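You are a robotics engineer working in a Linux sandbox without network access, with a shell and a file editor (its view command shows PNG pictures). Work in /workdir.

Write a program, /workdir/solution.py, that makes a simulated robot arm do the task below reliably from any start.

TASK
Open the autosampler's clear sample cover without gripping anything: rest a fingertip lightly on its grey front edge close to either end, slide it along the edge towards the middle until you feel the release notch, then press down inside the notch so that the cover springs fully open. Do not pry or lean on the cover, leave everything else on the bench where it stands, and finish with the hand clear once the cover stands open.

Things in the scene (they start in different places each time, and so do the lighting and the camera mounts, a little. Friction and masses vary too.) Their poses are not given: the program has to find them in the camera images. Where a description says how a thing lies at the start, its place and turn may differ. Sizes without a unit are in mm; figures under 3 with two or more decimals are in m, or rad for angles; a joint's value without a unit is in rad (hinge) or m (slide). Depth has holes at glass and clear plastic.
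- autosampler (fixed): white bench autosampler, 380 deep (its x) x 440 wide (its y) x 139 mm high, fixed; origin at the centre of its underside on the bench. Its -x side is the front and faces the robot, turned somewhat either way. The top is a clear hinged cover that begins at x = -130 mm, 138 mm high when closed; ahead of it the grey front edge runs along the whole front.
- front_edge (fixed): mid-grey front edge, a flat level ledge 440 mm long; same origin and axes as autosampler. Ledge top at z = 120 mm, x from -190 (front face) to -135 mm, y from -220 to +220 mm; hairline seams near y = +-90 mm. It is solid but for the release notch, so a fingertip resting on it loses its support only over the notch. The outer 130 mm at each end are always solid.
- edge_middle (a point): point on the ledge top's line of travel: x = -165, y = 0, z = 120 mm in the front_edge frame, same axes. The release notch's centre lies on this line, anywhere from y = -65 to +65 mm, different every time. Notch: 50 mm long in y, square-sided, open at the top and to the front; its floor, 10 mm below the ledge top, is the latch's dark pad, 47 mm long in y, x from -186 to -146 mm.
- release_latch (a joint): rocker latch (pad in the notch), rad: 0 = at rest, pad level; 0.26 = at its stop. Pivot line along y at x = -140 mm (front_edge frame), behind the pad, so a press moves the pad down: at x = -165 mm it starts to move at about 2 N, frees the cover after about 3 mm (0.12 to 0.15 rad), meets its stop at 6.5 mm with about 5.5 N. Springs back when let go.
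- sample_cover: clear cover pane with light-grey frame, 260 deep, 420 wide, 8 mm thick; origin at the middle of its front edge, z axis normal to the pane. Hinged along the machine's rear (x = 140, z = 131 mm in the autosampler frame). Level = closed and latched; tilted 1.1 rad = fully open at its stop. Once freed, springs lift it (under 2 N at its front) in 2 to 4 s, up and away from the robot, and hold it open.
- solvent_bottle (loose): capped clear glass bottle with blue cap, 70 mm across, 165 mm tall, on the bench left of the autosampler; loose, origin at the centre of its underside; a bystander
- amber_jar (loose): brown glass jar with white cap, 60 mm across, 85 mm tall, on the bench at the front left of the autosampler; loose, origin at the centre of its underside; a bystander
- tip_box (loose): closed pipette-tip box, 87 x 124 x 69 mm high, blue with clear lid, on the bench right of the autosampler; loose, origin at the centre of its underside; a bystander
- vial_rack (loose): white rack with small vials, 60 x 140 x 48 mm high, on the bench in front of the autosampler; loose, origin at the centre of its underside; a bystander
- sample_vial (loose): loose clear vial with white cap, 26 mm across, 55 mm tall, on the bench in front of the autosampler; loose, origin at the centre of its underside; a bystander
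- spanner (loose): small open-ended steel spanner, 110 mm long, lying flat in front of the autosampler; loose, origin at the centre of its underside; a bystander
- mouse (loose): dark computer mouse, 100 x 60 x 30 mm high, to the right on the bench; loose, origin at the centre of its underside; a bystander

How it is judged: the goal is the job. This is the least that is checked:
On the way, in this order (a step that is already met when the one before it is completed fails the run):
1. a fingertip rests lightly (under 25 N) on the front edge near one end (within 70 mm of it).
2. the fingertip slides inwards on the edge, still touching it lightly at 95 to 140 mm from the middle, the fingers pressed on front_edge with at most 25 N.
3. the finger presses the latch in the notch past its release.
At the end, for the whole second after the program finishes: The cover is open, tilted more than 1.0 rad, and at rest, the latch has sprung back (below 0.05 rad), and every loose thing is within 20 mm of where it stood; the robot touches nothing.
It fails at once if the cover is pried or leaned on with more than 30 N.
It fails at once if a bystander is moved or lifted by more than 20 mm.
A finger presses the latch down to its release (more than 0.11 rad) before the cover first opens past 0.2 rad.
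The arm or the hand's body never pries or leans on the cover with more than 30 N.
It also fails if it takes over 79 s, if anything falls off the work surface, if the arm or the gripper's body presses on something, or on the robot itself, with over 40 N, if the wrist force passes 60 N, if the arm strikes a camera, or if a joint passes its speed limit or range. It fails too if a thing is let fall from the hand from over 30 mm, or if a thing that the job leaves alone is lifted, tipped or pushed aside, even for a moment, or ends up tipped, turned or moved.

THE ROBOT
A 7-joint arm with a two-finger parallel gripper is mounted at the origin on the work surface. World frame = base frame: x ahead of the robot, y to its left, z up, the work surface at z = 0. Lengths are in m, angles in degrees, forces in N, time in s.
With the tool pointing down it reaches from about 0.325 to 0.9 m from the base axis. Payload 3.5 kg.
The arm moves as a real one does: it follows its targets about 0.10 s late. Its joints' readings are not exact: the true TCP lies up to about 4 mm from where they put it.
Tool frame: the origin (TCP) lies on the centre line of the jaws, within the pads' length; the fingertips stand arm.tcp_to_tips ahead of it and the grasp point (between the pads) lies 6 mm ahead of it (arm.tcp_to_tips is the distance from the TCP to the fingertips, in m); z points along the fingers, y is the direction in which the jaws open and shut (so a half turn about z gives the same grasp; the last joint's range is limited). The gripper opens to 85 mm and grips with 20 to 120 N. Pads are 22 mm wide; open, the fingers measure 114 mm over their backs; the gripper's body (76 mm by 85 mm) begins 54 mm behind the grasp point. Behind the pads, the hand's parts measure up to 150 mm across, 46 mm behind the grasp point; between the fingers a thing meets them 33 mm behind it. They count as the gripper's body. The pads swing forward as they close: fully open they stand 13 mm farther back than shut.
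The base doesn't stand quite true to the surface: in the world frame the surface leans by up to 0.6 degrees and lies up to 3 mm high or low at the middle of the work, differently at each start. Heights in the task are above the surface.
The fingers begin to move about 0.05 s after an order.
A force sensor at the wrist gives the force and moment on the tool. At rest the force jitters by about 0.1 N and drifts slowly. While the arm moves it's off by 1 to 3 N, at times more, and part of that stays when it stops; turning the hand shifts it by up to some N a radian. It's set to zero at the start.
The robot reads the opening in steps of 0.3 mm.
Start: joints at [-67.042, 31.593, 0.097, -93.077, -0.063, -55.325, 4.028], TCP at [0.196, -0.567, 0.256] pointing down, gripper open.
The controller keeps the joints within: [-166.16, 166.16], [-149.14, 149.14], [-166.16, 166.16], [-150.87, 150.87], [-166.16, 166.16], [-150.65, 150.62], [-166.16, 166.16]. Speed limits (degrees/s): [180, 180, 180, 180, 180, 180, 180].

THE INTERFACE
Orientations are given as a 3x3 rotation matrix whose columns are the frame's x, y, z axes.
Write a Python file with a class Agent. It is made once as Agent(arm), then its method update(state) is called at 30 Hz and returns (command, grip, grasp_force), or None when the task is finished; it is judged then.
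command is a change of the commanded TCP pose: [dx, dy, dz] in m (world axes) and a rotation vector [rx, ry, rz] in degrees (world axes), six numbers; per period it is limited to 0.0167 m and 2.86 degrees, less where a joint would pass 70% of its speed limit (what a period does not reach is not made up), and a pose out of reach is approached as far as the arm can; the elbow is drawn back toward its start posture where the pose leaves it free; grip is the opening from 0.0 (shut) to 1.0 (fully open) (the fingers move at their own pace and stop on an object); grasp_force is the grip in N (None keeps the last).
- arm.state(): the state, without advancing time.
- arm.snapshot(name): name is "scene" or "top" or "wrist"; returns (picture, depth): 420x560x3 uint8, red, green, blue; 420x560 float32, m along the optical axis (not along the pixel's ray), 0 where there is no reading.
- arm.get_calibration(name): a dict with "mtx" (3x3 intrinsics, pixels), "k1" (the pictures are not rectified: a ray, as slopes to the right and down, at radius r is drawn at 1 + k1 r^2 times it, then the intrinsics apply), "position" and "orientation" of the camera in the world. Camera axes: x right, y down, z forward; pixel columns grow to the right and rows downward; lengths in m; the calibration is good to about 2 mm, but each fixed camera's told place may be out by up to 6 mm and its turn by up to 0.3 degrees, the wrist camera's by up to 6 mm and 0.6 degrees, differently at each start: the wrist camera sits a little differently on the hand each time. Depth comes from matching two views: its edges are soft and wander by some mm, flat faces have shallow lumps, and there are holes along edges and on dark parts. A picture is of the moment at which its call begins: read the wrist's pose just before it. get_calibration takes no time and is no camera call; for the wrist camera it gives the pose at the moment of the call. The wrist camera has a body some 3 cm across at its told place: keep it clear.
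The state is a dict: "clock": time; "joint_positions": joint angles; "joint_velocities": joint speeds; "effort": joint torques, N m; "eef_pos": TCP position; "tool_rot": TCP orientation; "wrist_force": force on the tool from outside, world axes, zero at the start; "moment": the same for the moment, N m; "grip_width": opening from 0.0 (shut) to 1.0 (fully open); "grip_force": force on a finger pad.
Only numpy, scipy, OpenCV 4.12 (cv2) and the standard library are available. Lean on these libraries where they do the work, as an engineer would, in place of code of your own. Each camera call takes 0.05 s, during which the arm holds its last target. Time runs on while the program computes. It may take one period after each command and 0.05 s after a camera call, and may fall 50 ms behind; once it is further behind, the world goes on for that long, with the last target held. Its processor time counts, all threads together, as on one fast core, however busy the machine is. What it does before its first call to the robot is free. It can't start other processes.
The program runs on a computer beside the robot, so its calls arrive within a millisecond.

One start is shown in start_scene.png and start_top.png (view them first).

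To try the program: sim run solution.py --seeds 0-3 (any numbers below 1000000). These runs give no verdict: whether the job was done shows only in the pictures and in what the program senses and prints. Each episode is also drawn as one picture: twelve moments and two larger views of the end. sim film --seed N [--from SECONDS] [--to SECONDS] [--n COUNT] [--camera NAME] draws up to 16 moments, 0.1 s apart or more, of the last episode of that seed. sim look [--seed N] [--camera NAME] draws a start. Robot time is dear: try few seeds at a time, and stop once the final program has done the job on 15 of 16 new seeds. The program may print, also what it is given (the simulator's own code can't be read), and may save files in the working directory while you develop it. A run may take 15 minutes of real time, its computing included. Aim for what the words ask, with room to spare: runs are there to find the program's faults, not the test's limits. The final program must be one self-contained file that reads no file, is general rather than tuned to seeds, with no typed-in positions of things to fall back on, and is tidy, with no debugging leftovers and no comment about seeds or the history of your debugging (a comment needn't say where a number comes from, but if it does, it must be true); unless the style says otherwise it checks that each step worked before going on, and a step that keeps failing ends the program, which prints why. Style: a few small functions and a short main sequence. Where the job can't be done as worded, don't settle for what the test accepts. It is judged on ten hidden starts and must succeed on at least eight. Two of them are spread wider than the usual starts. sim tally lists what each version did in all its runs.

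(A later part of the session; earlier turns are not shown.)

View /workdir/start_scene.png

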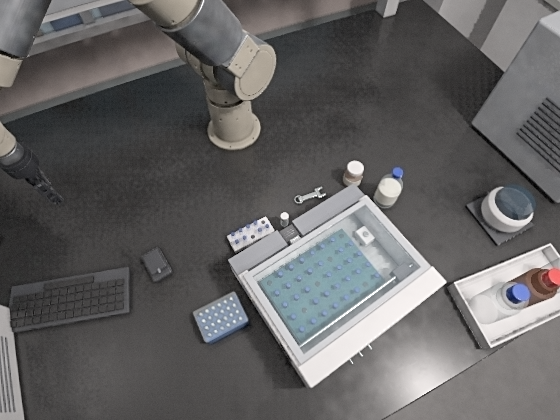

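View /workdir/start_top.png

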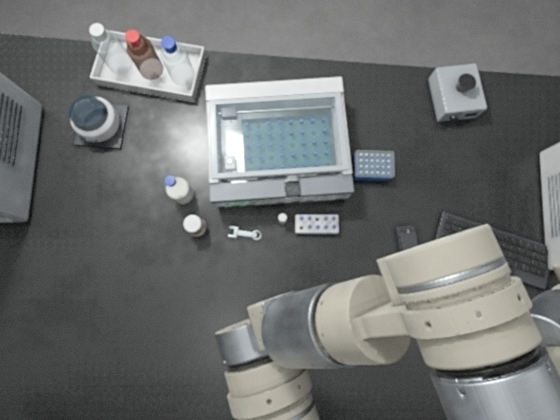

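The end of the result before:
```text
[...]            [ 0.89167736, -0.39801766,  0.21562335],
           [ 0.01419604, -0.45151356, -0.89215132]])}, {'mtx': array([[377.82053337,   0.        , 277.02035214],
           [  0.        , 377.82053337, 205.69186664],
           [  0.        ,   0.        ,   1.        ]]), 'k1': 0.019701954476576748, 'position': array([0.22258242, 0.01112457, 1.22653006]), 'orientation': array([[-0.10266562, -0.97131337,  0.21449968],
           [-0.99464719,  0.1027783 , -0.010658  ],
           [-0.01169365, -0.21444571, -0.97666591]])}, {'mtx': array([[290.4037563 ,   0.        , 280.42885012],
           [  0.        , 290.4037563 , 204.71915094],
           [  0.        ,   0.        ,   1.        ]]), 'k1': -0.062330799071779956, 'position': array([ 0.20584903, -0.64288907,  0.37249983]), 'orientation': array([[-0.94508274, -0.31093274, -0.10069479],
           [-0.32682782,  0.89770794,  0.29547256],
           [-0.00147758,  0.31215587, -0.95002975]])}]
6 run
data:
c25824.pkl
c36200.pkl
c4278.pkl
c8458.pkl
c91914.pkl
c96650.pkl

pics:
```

```bash
cd /workdir; cat > viz.py <<'E'
import numpy as np, pickle, glob, cv2
def cloud(depth,c):
    v,u=np.indices(depth.shape)
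    px=np.stack([u,v],-1).reshape(-1,1,2).astype(float)
    r=cv2.undistortPoints(px,c['mtx'],np.array([c['k1'],0,0,0.])).reshape(*depth.shape,2)
    p=np.dstack([r,np.ones(depth.shape)])*depth[...,None]
    return p@c['orientation'].T+c['position']
if __name__=='__main__':
  rows=[]
  for f in sorted(glob.glob('data/c*.pkl')):
    d=pickle.load(open(f,'rb')); row=[]
    for n in ('top','scene'):
        im,dep,c=d[n]; P=cloud(dep,c)
        h=cv2.applyColorMap(np.clip(P[...,2]/0.16*255,0,255).astype(np.uint8),cv2.COLORMAP_TURBO); h[dep==0]=0
        row+=[im[...,::-1],h]
    rows.append(np.hstack(row))
  cv2.imwrite('a.png',np.vstack(rows[:3])); cv2.imwrite('b.png',np.vstack(rows[3:]))
E
python3 viz.py; python3 -c "import matplotlib"
```

View /workdir/a.png

View /workdir/b.png

```text
Traceback (most recent call last):
  File "<string>", line 1, in <module>
    import matplotlib
ModuleNotFoundError: No module named 'matplotlib'
```

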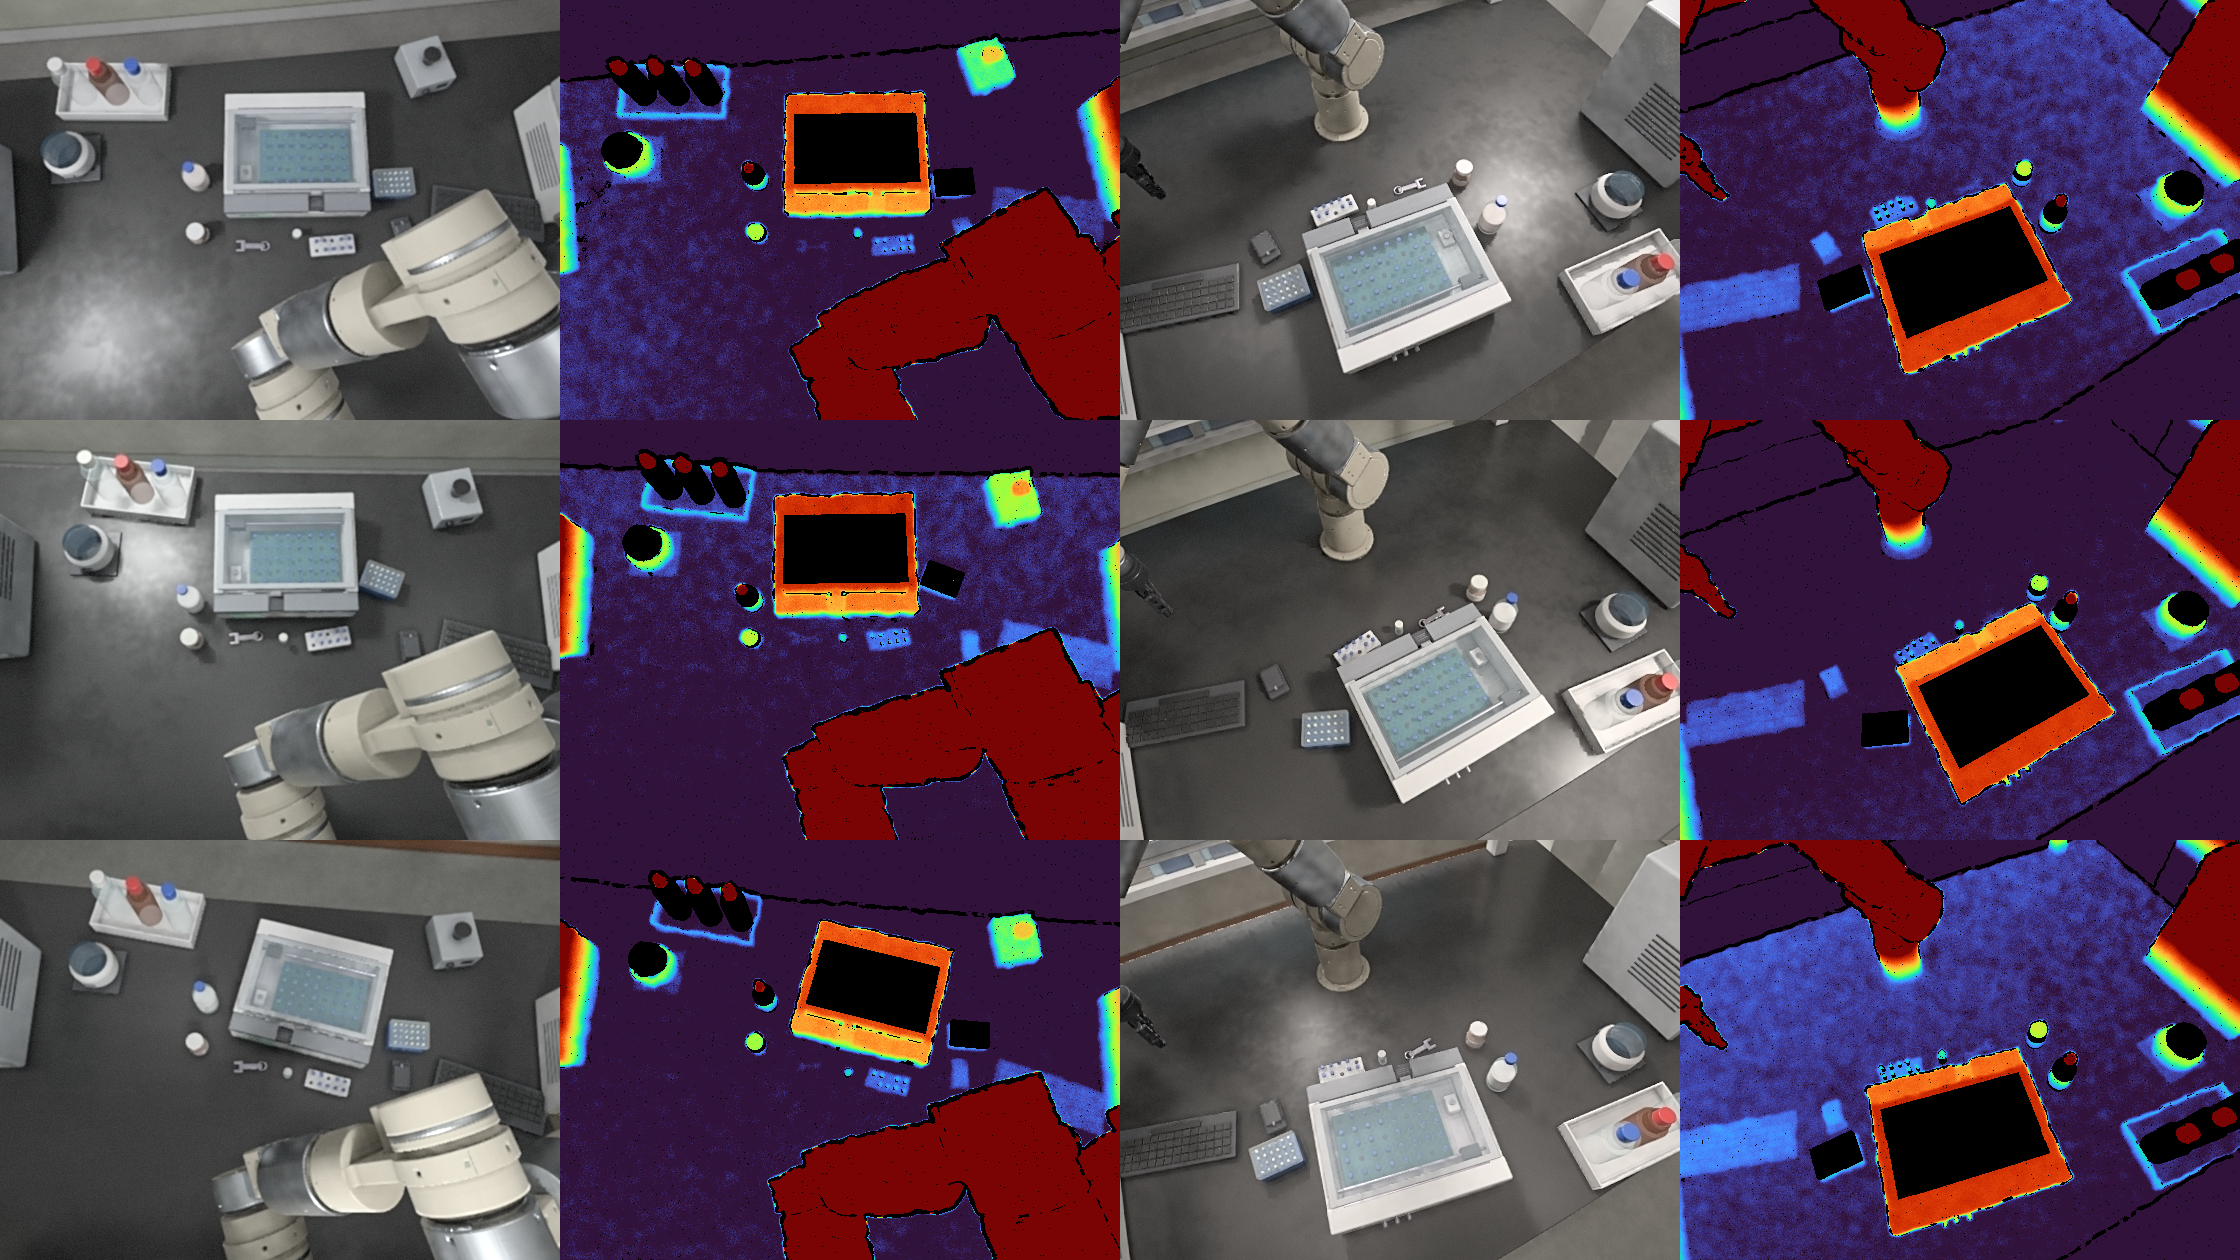

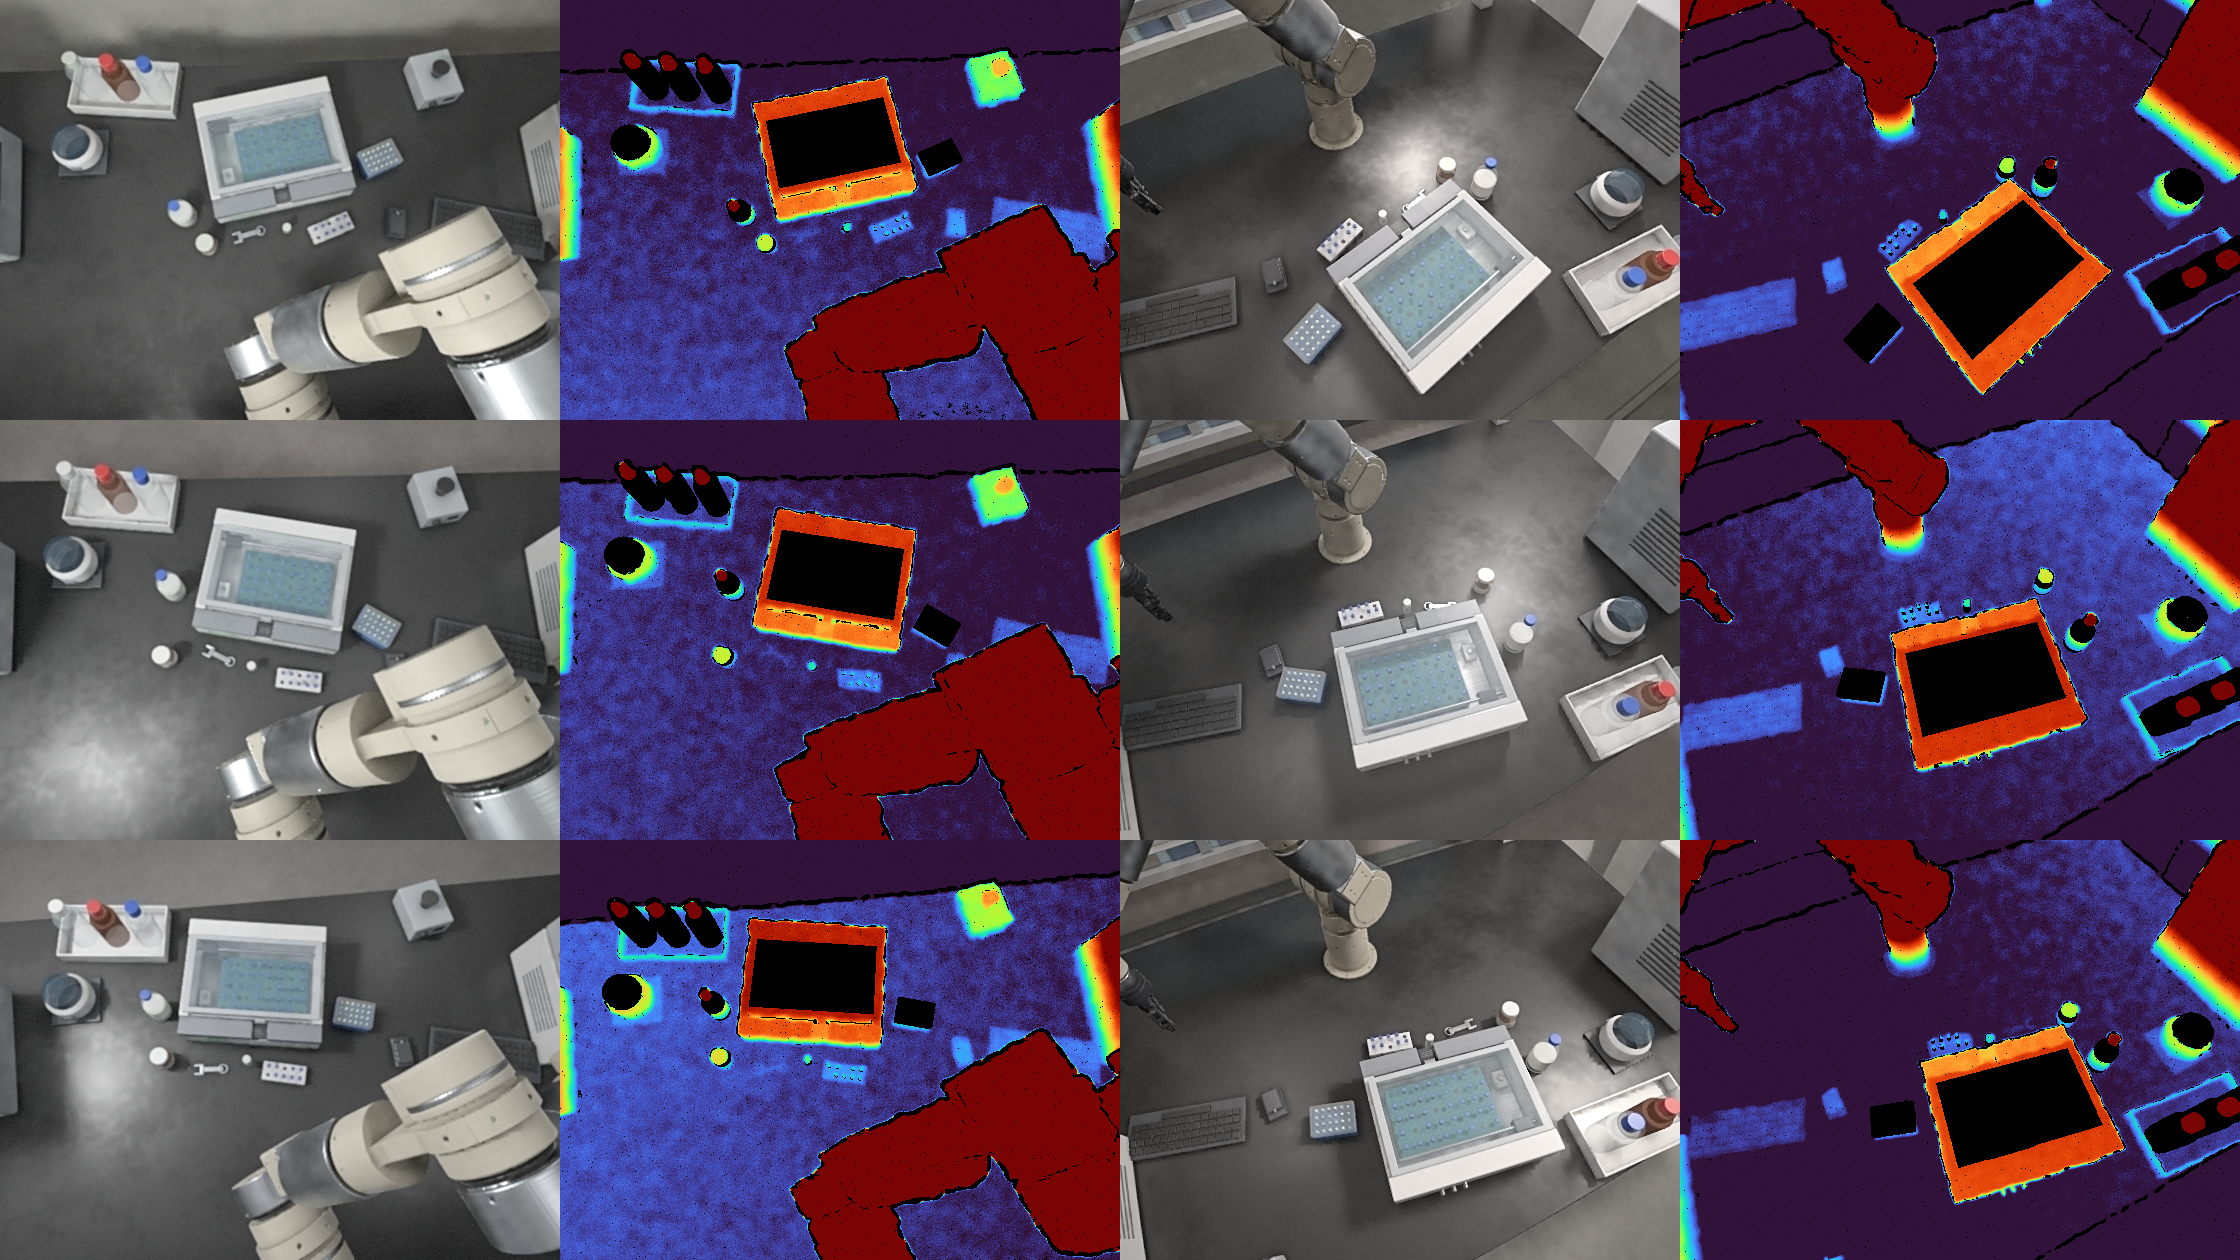

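```bash
cd /workdir; cat > fit.py <<'E'
import numpy as np, pickle, glob, cv2
from viz import cloud
from scipy import ndimage
def plane(P):
    P=P[(abs(P[:,2])<0.03)&(np.hypot(P[:,0]-.5,P[:,1])<.55)][::7]
    A=np.c_[P[:,:2],np.ones(len(P))]; k=np.ones(len(P),bool)
    for t in (.012,.006,.004,.004):
        c=np.linalg.lstsq(A[k],P[k,2],rcond=None)[0]; k=abs(A@c-P[:,2])<t
    return c
rows=[]
for f in sorted(glob.glob('data/c*.pkl')):
    d=pickle.load(open(f,'rb')); row=[]
    for n in ('top','scene'):
        im,dep,c=d[n]; P=cloud(dep,c); pl=plane(P[dep>0])
        h=P[...,2]-P[...,:2]@pl[:2]-pl[2]
        m=(dep>0)&(h>.105)&(h<.15)
        m=ndimage.binary_opening(ndimage.binary_closing(m,np.ones((3,3))),np.ones((3,3)))
        l,k=ndimage.label(m); b=np.bincount(l.ravel())[1:].argmax()+1
        m=(l==b)&(dep>0)&(h>.105)&(h<.15)
        (cx,cy),(w,hh),a=cv2.minAreaRect(P[m][:,:2].astype(np.float32))
        if a>45: a-=90; w,hh=hh,w
        print(f,n,np.round([cx,cy,w,hh,a],4),pl.round(4))
        R=np.array([[np.cos(np.radians(a)),-np.sin(np.radians(a))],[np.sin(np.radians(a)),np.cos(np.radians(a))]])
        q=(P[...,:2]-[cx,cy])@R
        img=np.full((330,1000,3),255,np.uint8)
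        s=(dep>0)&(abs(q[...,1])<.2)&(abs(q[...,0])<.24)
        for x in(-190,-135,-130,140,190): cv2.line(img,(500+2*x,0),(500+2*x,330),(0,0,255))
        for z in(0,110,120,138): cv2.line(img,(0,310-2*z),(1000,310-2*z),(0,0,255))
        img[np.clip(310-2000*h[s],0,329).astype(int),(500+2000*q[s][:,0]).astype(int)]=0
        row.append(img)
    rows.append(np.hstack(row))
cv2.imwrite('a.png',np.vstack(rows[:3]))
E
python3 fit.py
```

View /workdir/a.png

```text
data/c25824.pkl top [ 0.639  -0.0761  0.3937  0.446  -5.6621] [-0.0012  0.0093 -0.0029]
data/c25824.pkl scene [ 0.634  -0.0745  0.3857  0.449  -4.5001] [-0.0031  0.0054  0.0041]
data/c36200.pkl top [0.6988 0.0035 0.3961 0.4472 2.0927] [ 0.0085 -0.0009 -0.0034]
data/c36200.pkl scene [0.6893 0.0108 0.3837 0.4499 2.0051] [ 0.0108  0.0012 -0.0072]
data/c4278.pkl top [ 0.6797 -0.0768  0.3995  0.447  -9.9612] [-0.0076 -0.0006 -0.0005]
data/c4278.pkl scene [ 0.6661 -0.0756  0.3882  0.4529 -9.812 ] [-0.0109 -0.0028  0.0098]
data/c8458.pkl top [ 0.673   0.0159  0.3964  0.4466 10.251 ] [-0.0115  0.0032  0.0083]
data/c8458.pkl scene [6.72900e-01 1.03000e-02 3.84800e-01 4.53200e-01 1.07454e+01] [-0.0087  0.0009  0.0009]
data/c91914.pkl top [ 6.35700e-01 -3.60000e-03  3.96800e-01  4.48500e-01 -1.14023e+01] [-0.0011  0.0068  0.0031]
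data/c91914.pkl scene [ 6.16200e-01 -5.00000e-04  3.89700e-01  4.53000e-01 -1.07554e+01] [-0.0046  0.0094  0.0067]
data/c96650.pkl top [ 0.7024  0.0505  0.3954  0.4494 -9.8614] [0.0045 0.0082 0.0075]
data/c96650.pkl scene [ 0.6899  0.0596  0.3859  0.4518 -9.5642] [ 0.0004  0.0114 -0.0033]
```

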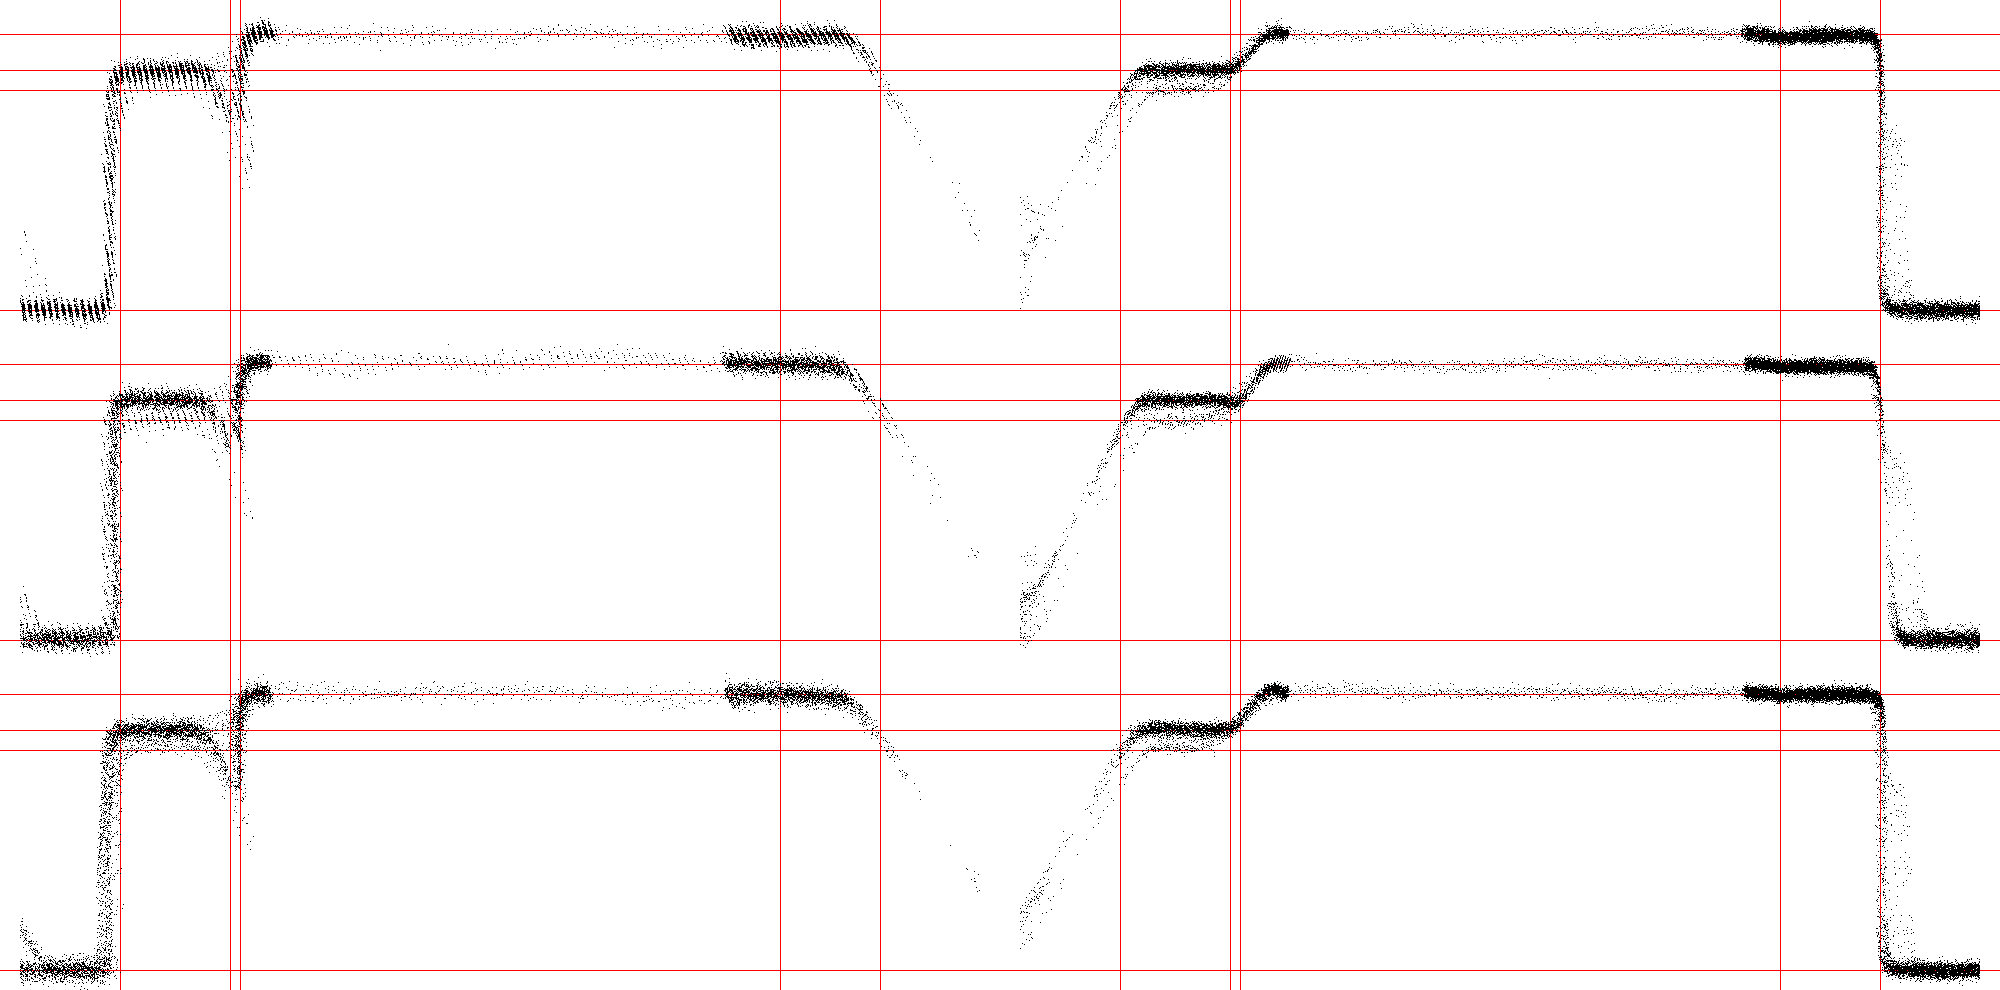

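```bash
cd /workdir; cat > probe.py <<'E'
import numpy as np, cv2, pickle
from scipy import ndimage
from scipy.spatial.transform import Rotation as Ro
def cloud(depth,c):
    v,u=np.indices(depth.shape)
    px=np.stack([u,v],-1).reshape(-1,1,2).astype(float)
    r=cv2.undistortPoints(px,c['mtx'],np.array([c['k1'],0,0,0.])).reshape(*depth.shape,2)
    p=np.dstack([r,np.ones(depth.shape)])*depth[...,None]
    return p@c['orientation'].T+c['position']
def plane(P):
    P=P[(abs(P[:,2])<0.03)&(np.hypot(P[:,0]-.5,P[:,1])<.55)][::7]
    A=np.c_[P[:,:2],np.ones(len(P))]; k=np.ones(len(P),bool)
    for t in (.012,.006,.004,.004):
        c=np.linalg.lstsq(A[k],P[k,2],rcond=None)[0]; k=abs(A@c-P[:,2])<t
    return c
class Agent:
    def __init__(s, arm): s.arm=arm; s.g=s.run(); s.log=[]; s.d={}; s.ph=0
    def update(s, st):
        s.st=st
        c=next(s.g,None)
        if c is None:
            s.d['log']=s.log; pickle.dump(s.d,open(f'data/p{s.h}.pkl','wb')); return None
        s.log.append((s.ph,st,c))
        return c,0.0,40
    def wait(s,t):
        for _ in range(int(t*30)): yield np.zeros(6)
    def move(s,p,R,v=.25):
        for k in range(2):
            d=np.r_[p-s.st['eef_pos'],Ro.from_matrix(R@s.st['tool_rot'].T).as_rotvec(degrees=True)]
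            n=int(30*max(.4,np.linalg.norm(d[:3])/v,np.linalg.norm(d[3:])/40))
            for w in np.diff(.5-.5*np.cos(np.linspace(0,np.pi,n+1))): yield d*w
            yield from s.wait(.4)
            print('err',((p-s.st['eef_pos'])*1e3).round(1),s.st['joint_positions'].round(0),s.st['wrist_force'].round(1))
    def snap(s,k,n='wrist'):
        st=s.arm.state(); c=s.arm.get_calibration(n); s.d[k]=(*s.arm.snapshot(n),c,st); return s.d[k]
    def run(s):
        est=[]
        for n in('top','scene'):
            im,dep,c,_=s.snap(n,n); P=cloud(dep,c); pl=plane(P[dep>0])
            h=P[...,2]-P[...,:2]@pl[:2]-pl[2]
            m0=(dep>0)&(h>.105)&(h<.15)
            m=ndimage.binary_opening(ndimage.binary_closing(m0,np.ones((3,3))),np.ones((3,3)))
            l,k=ndimage.label(m); b=np.bincount(l.ravel())[1:].argmax()+1
            (cx,cy),(w,hh),a=cv2.minAreaRect(P[(l==b)&m0][:,:2].astype(np.float32))
            est.append([cx,cy,(a+45)%90-45])
        s.h=int(abs(s.d['top'][2]['position'][0])*1e7)%100000
        cx,cy,a=np.mean(est,0); M=Ro.from_euler('z',a,degrees=True).as_matrix(); o=np.array([cx,cy,0]); s.d['M']=(M,o)
        R=M@Ro.from_euler('y',-20,degrees=True).as_matrix()@np.diag([1,-1,-1.])
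        T=lambda x,y,z:o+M@[x,y,z]-R[:,2]*.025
        yield from s.move(T(-.175,0,.26),R); s.snap('w0')
        yield from s.move(T(-.175,-.06,.17),R); s.snap('w1')
        yield from s.move(T(-.168,-.185,.14),R); s.snap('w2')
        f0=s.st['wrist_force'][2]; s.ph=1
        for i in range(200):
            if s.st['wrist_force'][2]-f0>3: break
            yield np.r_[0,0,-.006/30,0,0,0]
        s.ph=2
        yield from s.wait(1)
        s.ph=3
        for i in range(330):
            f=s.st['wrist_force'][2]-f0
            yield np.r_[M[:2,1]*(.02/30 if i>30 else 0),np.clip((7-f)*.0005,-.01,.01)/30,0,0,0]
            if np.linalg.norm(s.st['wrist_force'])>25: break
        s.ph=4
        yield from s.move(s.st['eef_pos']+[0,0,.05],R)
E
sim run probe.py --seeds 0-0; sim run probe.py --seeds 2-2; ls pics
```

```text
seed 0: ran (14.45 s)
  peaks (forces smoothed over 0.04 s; joint_speed as a share of its limit): {'wrist_N': 31.67, 'joint_speed': 0.58}
  printed:
    err [-0.2  4.1 -7.3] [  11.    6.    5. -134.  -25.  -23.   48.] [-0.3  0.  -0.4]
    err [-0.2 -0.4  0. ] [  16.    9.   -1. -132.  -22.  -23.   46.] [-0.4 -0.1 -0.6]
    err [-1.1 -0.6 -1.3] [  17.   22.  -13. -138.  -21.   -1.   37.] [-0.5 -0.3 -0.2]
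    err [1.1 0.6 1.4] [  17.   22.  -14. -136.  -12.   -3.   29.] [-0.3 -0.1 -0.1]
    err [-0.3 -0.9 -0. ] [ -17.   23.    2. -140.  -14.    3.   10.] [-0.4  0.1 -0.3]
    err [0.3 1.  0.1] [ -18.   22.    3. -140.   -7.    2.    3.] [-0.4  0.1 -0.5]
    err [ 0.5 -0.2  2.7] [ -16.   19.    0. -134.   11.   -7.  -15.] [-0.3  0.2 -0.3]
    err [-0.5  0.1 -1.3] [ -15.   18.   -1. -134.   13.   -8.  -17.] [-0.  -0.1 -0.3]
seed 0 drawn, picture: /workdir/pics/film_7_0.png
1 run
seed 2: ran (15.32 s)
  peaks (forces smoothed over 0.04 s; joint_speed as a share of its limit): {'wrist_N': 28.31, 'joint_speed': 0.45}
  printed:
    err [ 0.2  3.5 -2.1] [  19.   15.   -0. -123.  -22.  -26.   46.] [ 0.2 -0.   0.1]
    err [-0.3 -0.5  0.1] [  22.   16.   -4. -121.  -18.  -26.   43.] [-0.1 -0.   0.1]
    err [-1.  -0.7 -1.4] [  20.   26.  -11. -127.  -15.   -8.   34.] [-0.2  0.1 -0.2]
    err [1.  0.7 1.4] [  21.   27.  -12. -126.   -9.   -9.   29.] [-0.1 -0.   0.1]
    err [-0.4 -0.9 -0.1] [  -5.   27.   -1. -130.   -7.   -3.   10.] [ 0.5  0.1 -0.2]
    err [0.4 1.  0.1] [  -5.   27.   -2. -129.   -2.   -4.    5.] [-0.1  0.2  0.2]
    err [ 0.3 -0.2  2.6] [  -1.   25.   -7. -125.   11.  -11.   -8.] [ 0.1 -0.  -0. ]
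    err [-0.4 -0.2 -1.1] [  -1.   25.   -7. -125.   12.  -11.   -9.] [ 0.2 -0.  -0.1]
seed 2 drawn, picture: /workdir/pics/film_8_2.png
1 run
film_7_0.png
film_8_2.png
```

View /workdir/pics/film_7_0.png

```bash
cd /workdir; cat > v2.py <<'E'
import numpy as np, pickle, glob, cv2
from viz import cloud
np.set_printoptions(suppress=True,linewidth=200)
rows=[]
for f in sorted(glob.glob('data/p*.pkl')):
    d=pickle.load(open(f,'rb')); r1=[];r2=[]
    for n in ('w0','w1','w2'):
        im,dep,c,st=d[n]; P=cloud(dep,c)
        h=cv2.applyColorMap(np.clip((P[...,2]-.09)/0.07*255,0,255).astype(np.uint8),cv2.COLORMAP_TURBO); h[dep==0]=0
        r1.append(im[...,::-1]); r2.append(h)
    rows+=[np.hstack(r1),np.hstack(r2)]
    M,o=d['M']; cz=0
    L=[l for l in d['log'] if l[0] in(1,2,3)]
    i0=[l[0] for l in L].index(2)-12
    for i,(ph,st,c) in enumerate(L[i0:]):
        if i%2==0: print(ph,round(st['clock'],2),((st['eef_pos']+st['tool_rot'][:,2]*.025-o)@M*1e3).round(2),round(cz*1e3,2),(st['wrist_force']@M).round(1),st['joint_positions'].round(2))
        cz+=c[2]
cv2.imwrite('a.png',np.vstack(rows))
E
python3 v2.py
```

View /workdir/a.png

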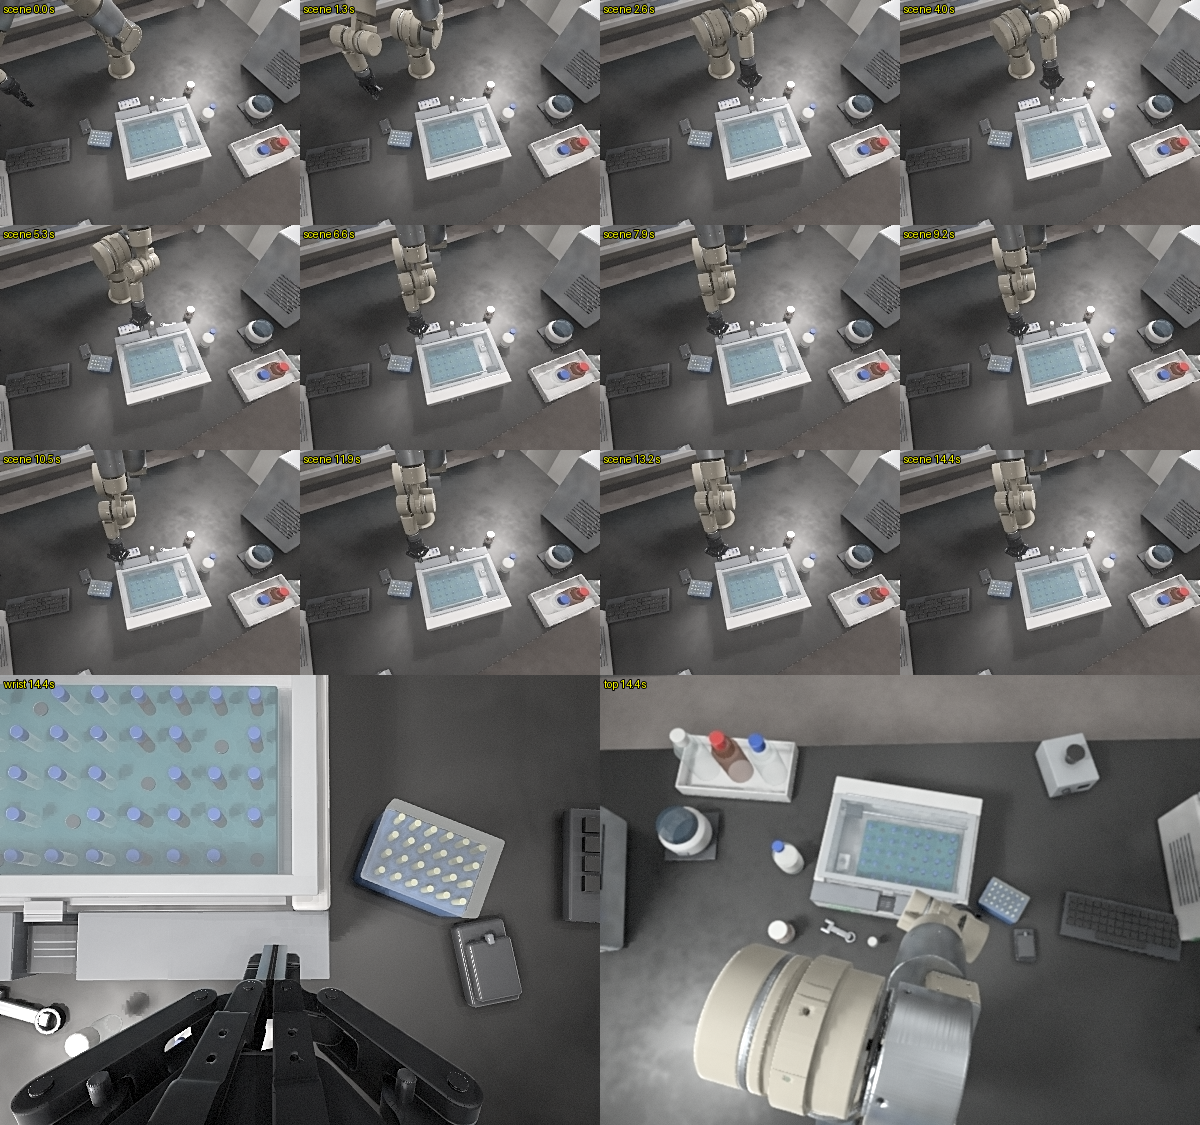

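```text
1 9.88 [-168.13 -185.99  125.29] 0.0 [-0.3 -0.3 -0.2] [ -18.51   24.36    3.94 -138.27    6.58    2.54  -10.46]
1 9.95 [-168.13 -186.    124.89] -0.4 [-0.4 -0.2 -0.1] [ -18.54   24.42    3.97 -138.25    6.79    2.58  -10.69]
1 10.02 [-168.13 -185.99  124.49] -0.8 [-0.6 -0.2 -0.3] [ -18.57   24.47    4.   -138.24    7.01    2.62  -10.9 ]
1 10.08 [-168.13 -186.    124.09] -1.2 [-0.3  0.  -0.2] [ -18.6    24.53    4.03 -138.23    7.21    2.67  -11.12]
1 10.15 [-168.13 -185.99  123.69] -1.6 [-0.3  0.1 -0.3] [ -18.63   24.58    4.07 -138.22    7.41    2.71  -11.32]
1 10.22 [-168.13 -186.    123.29] -2.0 [-0.5 -0.1 -0.3] [ -18.65   24.64    4.1  -138.21    7.61    2.76  -11.53]
2 10.28 [-168.08 -186.02  122.96] -2.4 [-1.5  0.3  3.7] [ -18.68   24.68    4.13 -138.2     7.8     2.81  -11.72]
2 10.35 [-168.05 -186.05  122.79] -2.4 [-3.1  1.   9.2] [ -18.7    24.71    4.15 -138.2     7.99    2.85  -11.91]
2 10.42 [-168.03 -186.06  122.74] -2.4 [-3.9  1.4 11.2] [ -18.72   24.71    4.17 -138.18    8.17    2.85  -12.1 ]
2 10.48 [-168.02 -186.07  122.73] -2.4 [-4.1  1.7 11.5] [ -18.74   24.71    4.18 -138.16    8.34    2.84  -12.27]
2 10.55 [-168.01 -186.08  122.72] -2.4 [-4.6  1.9 11.9] [ -18.75   24.71    4.2  -138.15    8.52    2.84  -12.45]
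2 10.62 [-168.01 -186.09  122.71] -2.4 [-5.   2.  12.6] [ -18.76   24.71    4.21 -138.13    8.68    2.83  -12.62]
2 10.68 [-168.01 -186.09  122.7 ] -2.4 [-5.   2.1 13. ] [ -18.78   24.71    4.22 -138.11    8.84    2.81  -12.78]
2 10.75 [-168.01 -186.09  122.69] -2.4 [-5.3  2.1 13.5] [ -18.79   24.7     4.23 -138.08    9.      2.78  -12.94]
2 10.82 [-168.   -186.09  122.68] -2.4 [-5.3  2.1 13.9] [ -18.8    24.7     4.24 -138.06    9.16    2.75  -13.1 ]
2 10.88 [-168.01 -186.1   122.67] -2.4 [-5.4  2.2 14.5] [ -18.82   24.7     4.25 -138.04    9.31    2.73  -13.26]
2 10.95 [-168.   -186.1   122.66] -2.4 [-5.5  2.2 14.8] [ -18.83   24.7     4.26 -138.01    9.46    2.71  -13.41]
2 11.02 [-168.   -186.11  122.65] -2.4 [-5.6  2.3 15.2] [ -18.84   24.7     4.27 -137.99    9.6     2.68  -13.56]
2 11.08 [-168.   -186.11  122.64] -2.4 [-5.7  2.3 15.6] [ -18.85   24.7     4.28 -137.97    9.75    2.66  -13.71]
2 11.15 [-168.   -186.11  122.63] -2.4 [-5.9  2.4 16. ] [ -18.86   24.7     4.29 -137.95    9.89    2.64  -13.86]
2 11.22 [-168.   -186.12  122.62] -2.4 [-6.1  2.5 16.2] [ -18.88   24.7     4.3  -137.93   10.02    2.62  -14.  ]
3 11.28 [-168.   -186.12  122.61] -2.4 [-6.1  2.4 16.8] [ -18.89   24.7     4.31 -137.91   10.16    2.59  -14.14]
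3 11.35 [-168.   -186.12  122.61] -2.74 [-6.3  2.5 17.2] [ -18.9    24.69    4.31 -137.89   10.29    2.58  -14.27]
3 11.42 [-168.   -186.13  122.59] -3.1 [-6.5  2.4 17.9] [ -18.92   24.69    4.33 -137.88   10.42    2.58  -14.41]
3 11.48 [-168.   -186.12  122.55] -3.49 [-7.   2.7 20.1] [ -18.94   24.69    4.36 -137.88   10.55    2.58  -14.54]
1 10.75 [-168.31 -186.1   121.91] 0.0 [ 0.2  0.3 -0. ] [  -4.33   29.51   -2.77 -128.1     9.38   -2.51   -6.54]
1 10.82 [-168.33 -186.26  121.52] -0.4 [ 0.2 -0.1  0.1] [  -4.35   29.56   -2.77 -128.09    9.52   -2.47   -6.68]
1 10.88 [-168.35 -186.4   121.13] -0.8 [-0.1 -0.1  0.1] [  -4.37   29.61   -2.77 -128.08    9.66   -2.43   -6.82]
1 10.95 [-168.37 -186.54  120.75] -1.2 [ 0.2 -0.1  0.1] [  -4.39   29.66   -2.77 -128.08    9.79   -2.38   -6.96]
1 11.02 [-168.37 -186.54  120.34] -1.6 [ 0.  -0.1  0.2] [  -4.4    29.71   -2.76 -128.07    9.93   -2.34   -7.09]
1 11.08 [-168.32 -186.36  119.91] -2.0 [ 0.1 -0.   0.3] [  -4.42   29.76   -2.73 -128.07   10.05   -2.29   -7.23]
2 11.15 [-168.27 -186.38  119.66] -2.4 [-1.9  0.6  5.6] [  -4.43   29.79   -2.72 -128.06   10.18   -2.25   -7.35]
2 11.22 [-168.24 -186.37  119.54] -2.4 [-3.9  1.1 11.1] [  -4.44   29.81   -2.71 -128.06   10.3    -2.22   -7.48]
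2 11.28 [-168.24 -186.37  119.52] -2.4 [-4.4  0.8 12.1] [  -4.44   29.81   -2.72 -128.05   10.42   -2.22   -7.59]
2 11.35 [-168.23 -186.37  119.52] -2.4 [-4.6  0.5 12.3] [  -4.44   29.81   -2.72 -128.03   10.53   -2.23   -7.71]
2 11.42 [-168.22 -186.36  119.52] -2.4 [-4.8  0.3 12.2] [  -4.44   29.81   -2.72 -128.02   10.64   -2.23   -7.82]
2 11.48 [-168.22 -186.35  119.52] -2.4 [-5.1 -0.  12.2] [  -4.44   29.81   -2.73 -128.01   10.74   -2.24   -7.93]
2 11.55 [-168.21 -186.35  119.52] -2.4 [-5.4 -0.2 12.7] [  -4.45   29.81   -2.73 -128.     10.85   -2.24   -8.03]
2 11.62 [-168.21 -186.34  119.51] -2.4 [-5.7 -0.5 13. ] [  -4.45   29.82   -2.73 -127.98   10.95   -2.25   -8.14]
2 11.68 [-168.21 -186.33  119.5 ] -2.4 [-5.9 -1.  13.3] [  -4.45   29.82   -2.74 -127.96   11.04   -2.27   -8.24]
2 11.75 [-168.2  -186.32  119.5 ] -2.4 [-5.9 -1.2 13.6] [  -4.45   29.82   -2.74 -127.95   11.14   -2.28   -8.34]
2 11.82 [-168.21 -186.33  119.5 ] -2.4 [-5.9 -1.  13.6] [  -4.45   29.82   -2.75 -127.93   11.23   -2.3    -8.43]
2 11.88 [-168.21 -186.34  119.49] -2.4 [-5.9 -0.7 13.7] [  -4.45   29.82   -2.76 -127.91   11.33   -2.32   -8.52]
2 11.95 [-168.21 -186.35  119.49] -2.4 [-6.  -0.6 13.9] [  -4.45   29.82   -2.76 -127.89   11.42   -2.34   -8.62]
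2 12.02 [-168.21 -186.36  119.49] -2.4 [-6.  -0.4 13.7] [  -4.45   29.83   -2.77 -127.88   11.51   -2.35   -8.7 ]
2 12.08 [-168.21 -186.36  119.49] -2.4 [-6.  -0.2 14. ] [  -4.45   29.83   -2.78 -127.86   11.59   -2.37   -8.79]
3 12.15 [-168.21 -186.37  119.49] -2.4 [-6.   0.  14.1] [  -4.44   29.83   -2.79 -127.85   11.68   -2.38   -8.88]
3 12.22 [-168.21 -186.38  119.49] -2.63 [-6.1  0.1 14.4] [  -4.44   29.83   -2.79 -127.83   11.76   -2.4    -8.96]
3 12.28 [-168.2  -186.38  119.45] -2.88 [-7.   0.2 16.8] [  -4.44   29.84   -2.8  -127.82   11.84   -2.4    -9.05]
3 12.35 [-168.19 -186.38  119.39] -3.23 [-7.8  0.4 20.1] [  -4.44   29.85   -2.8  -127.81   11.92   -2.39   -9.13]
```

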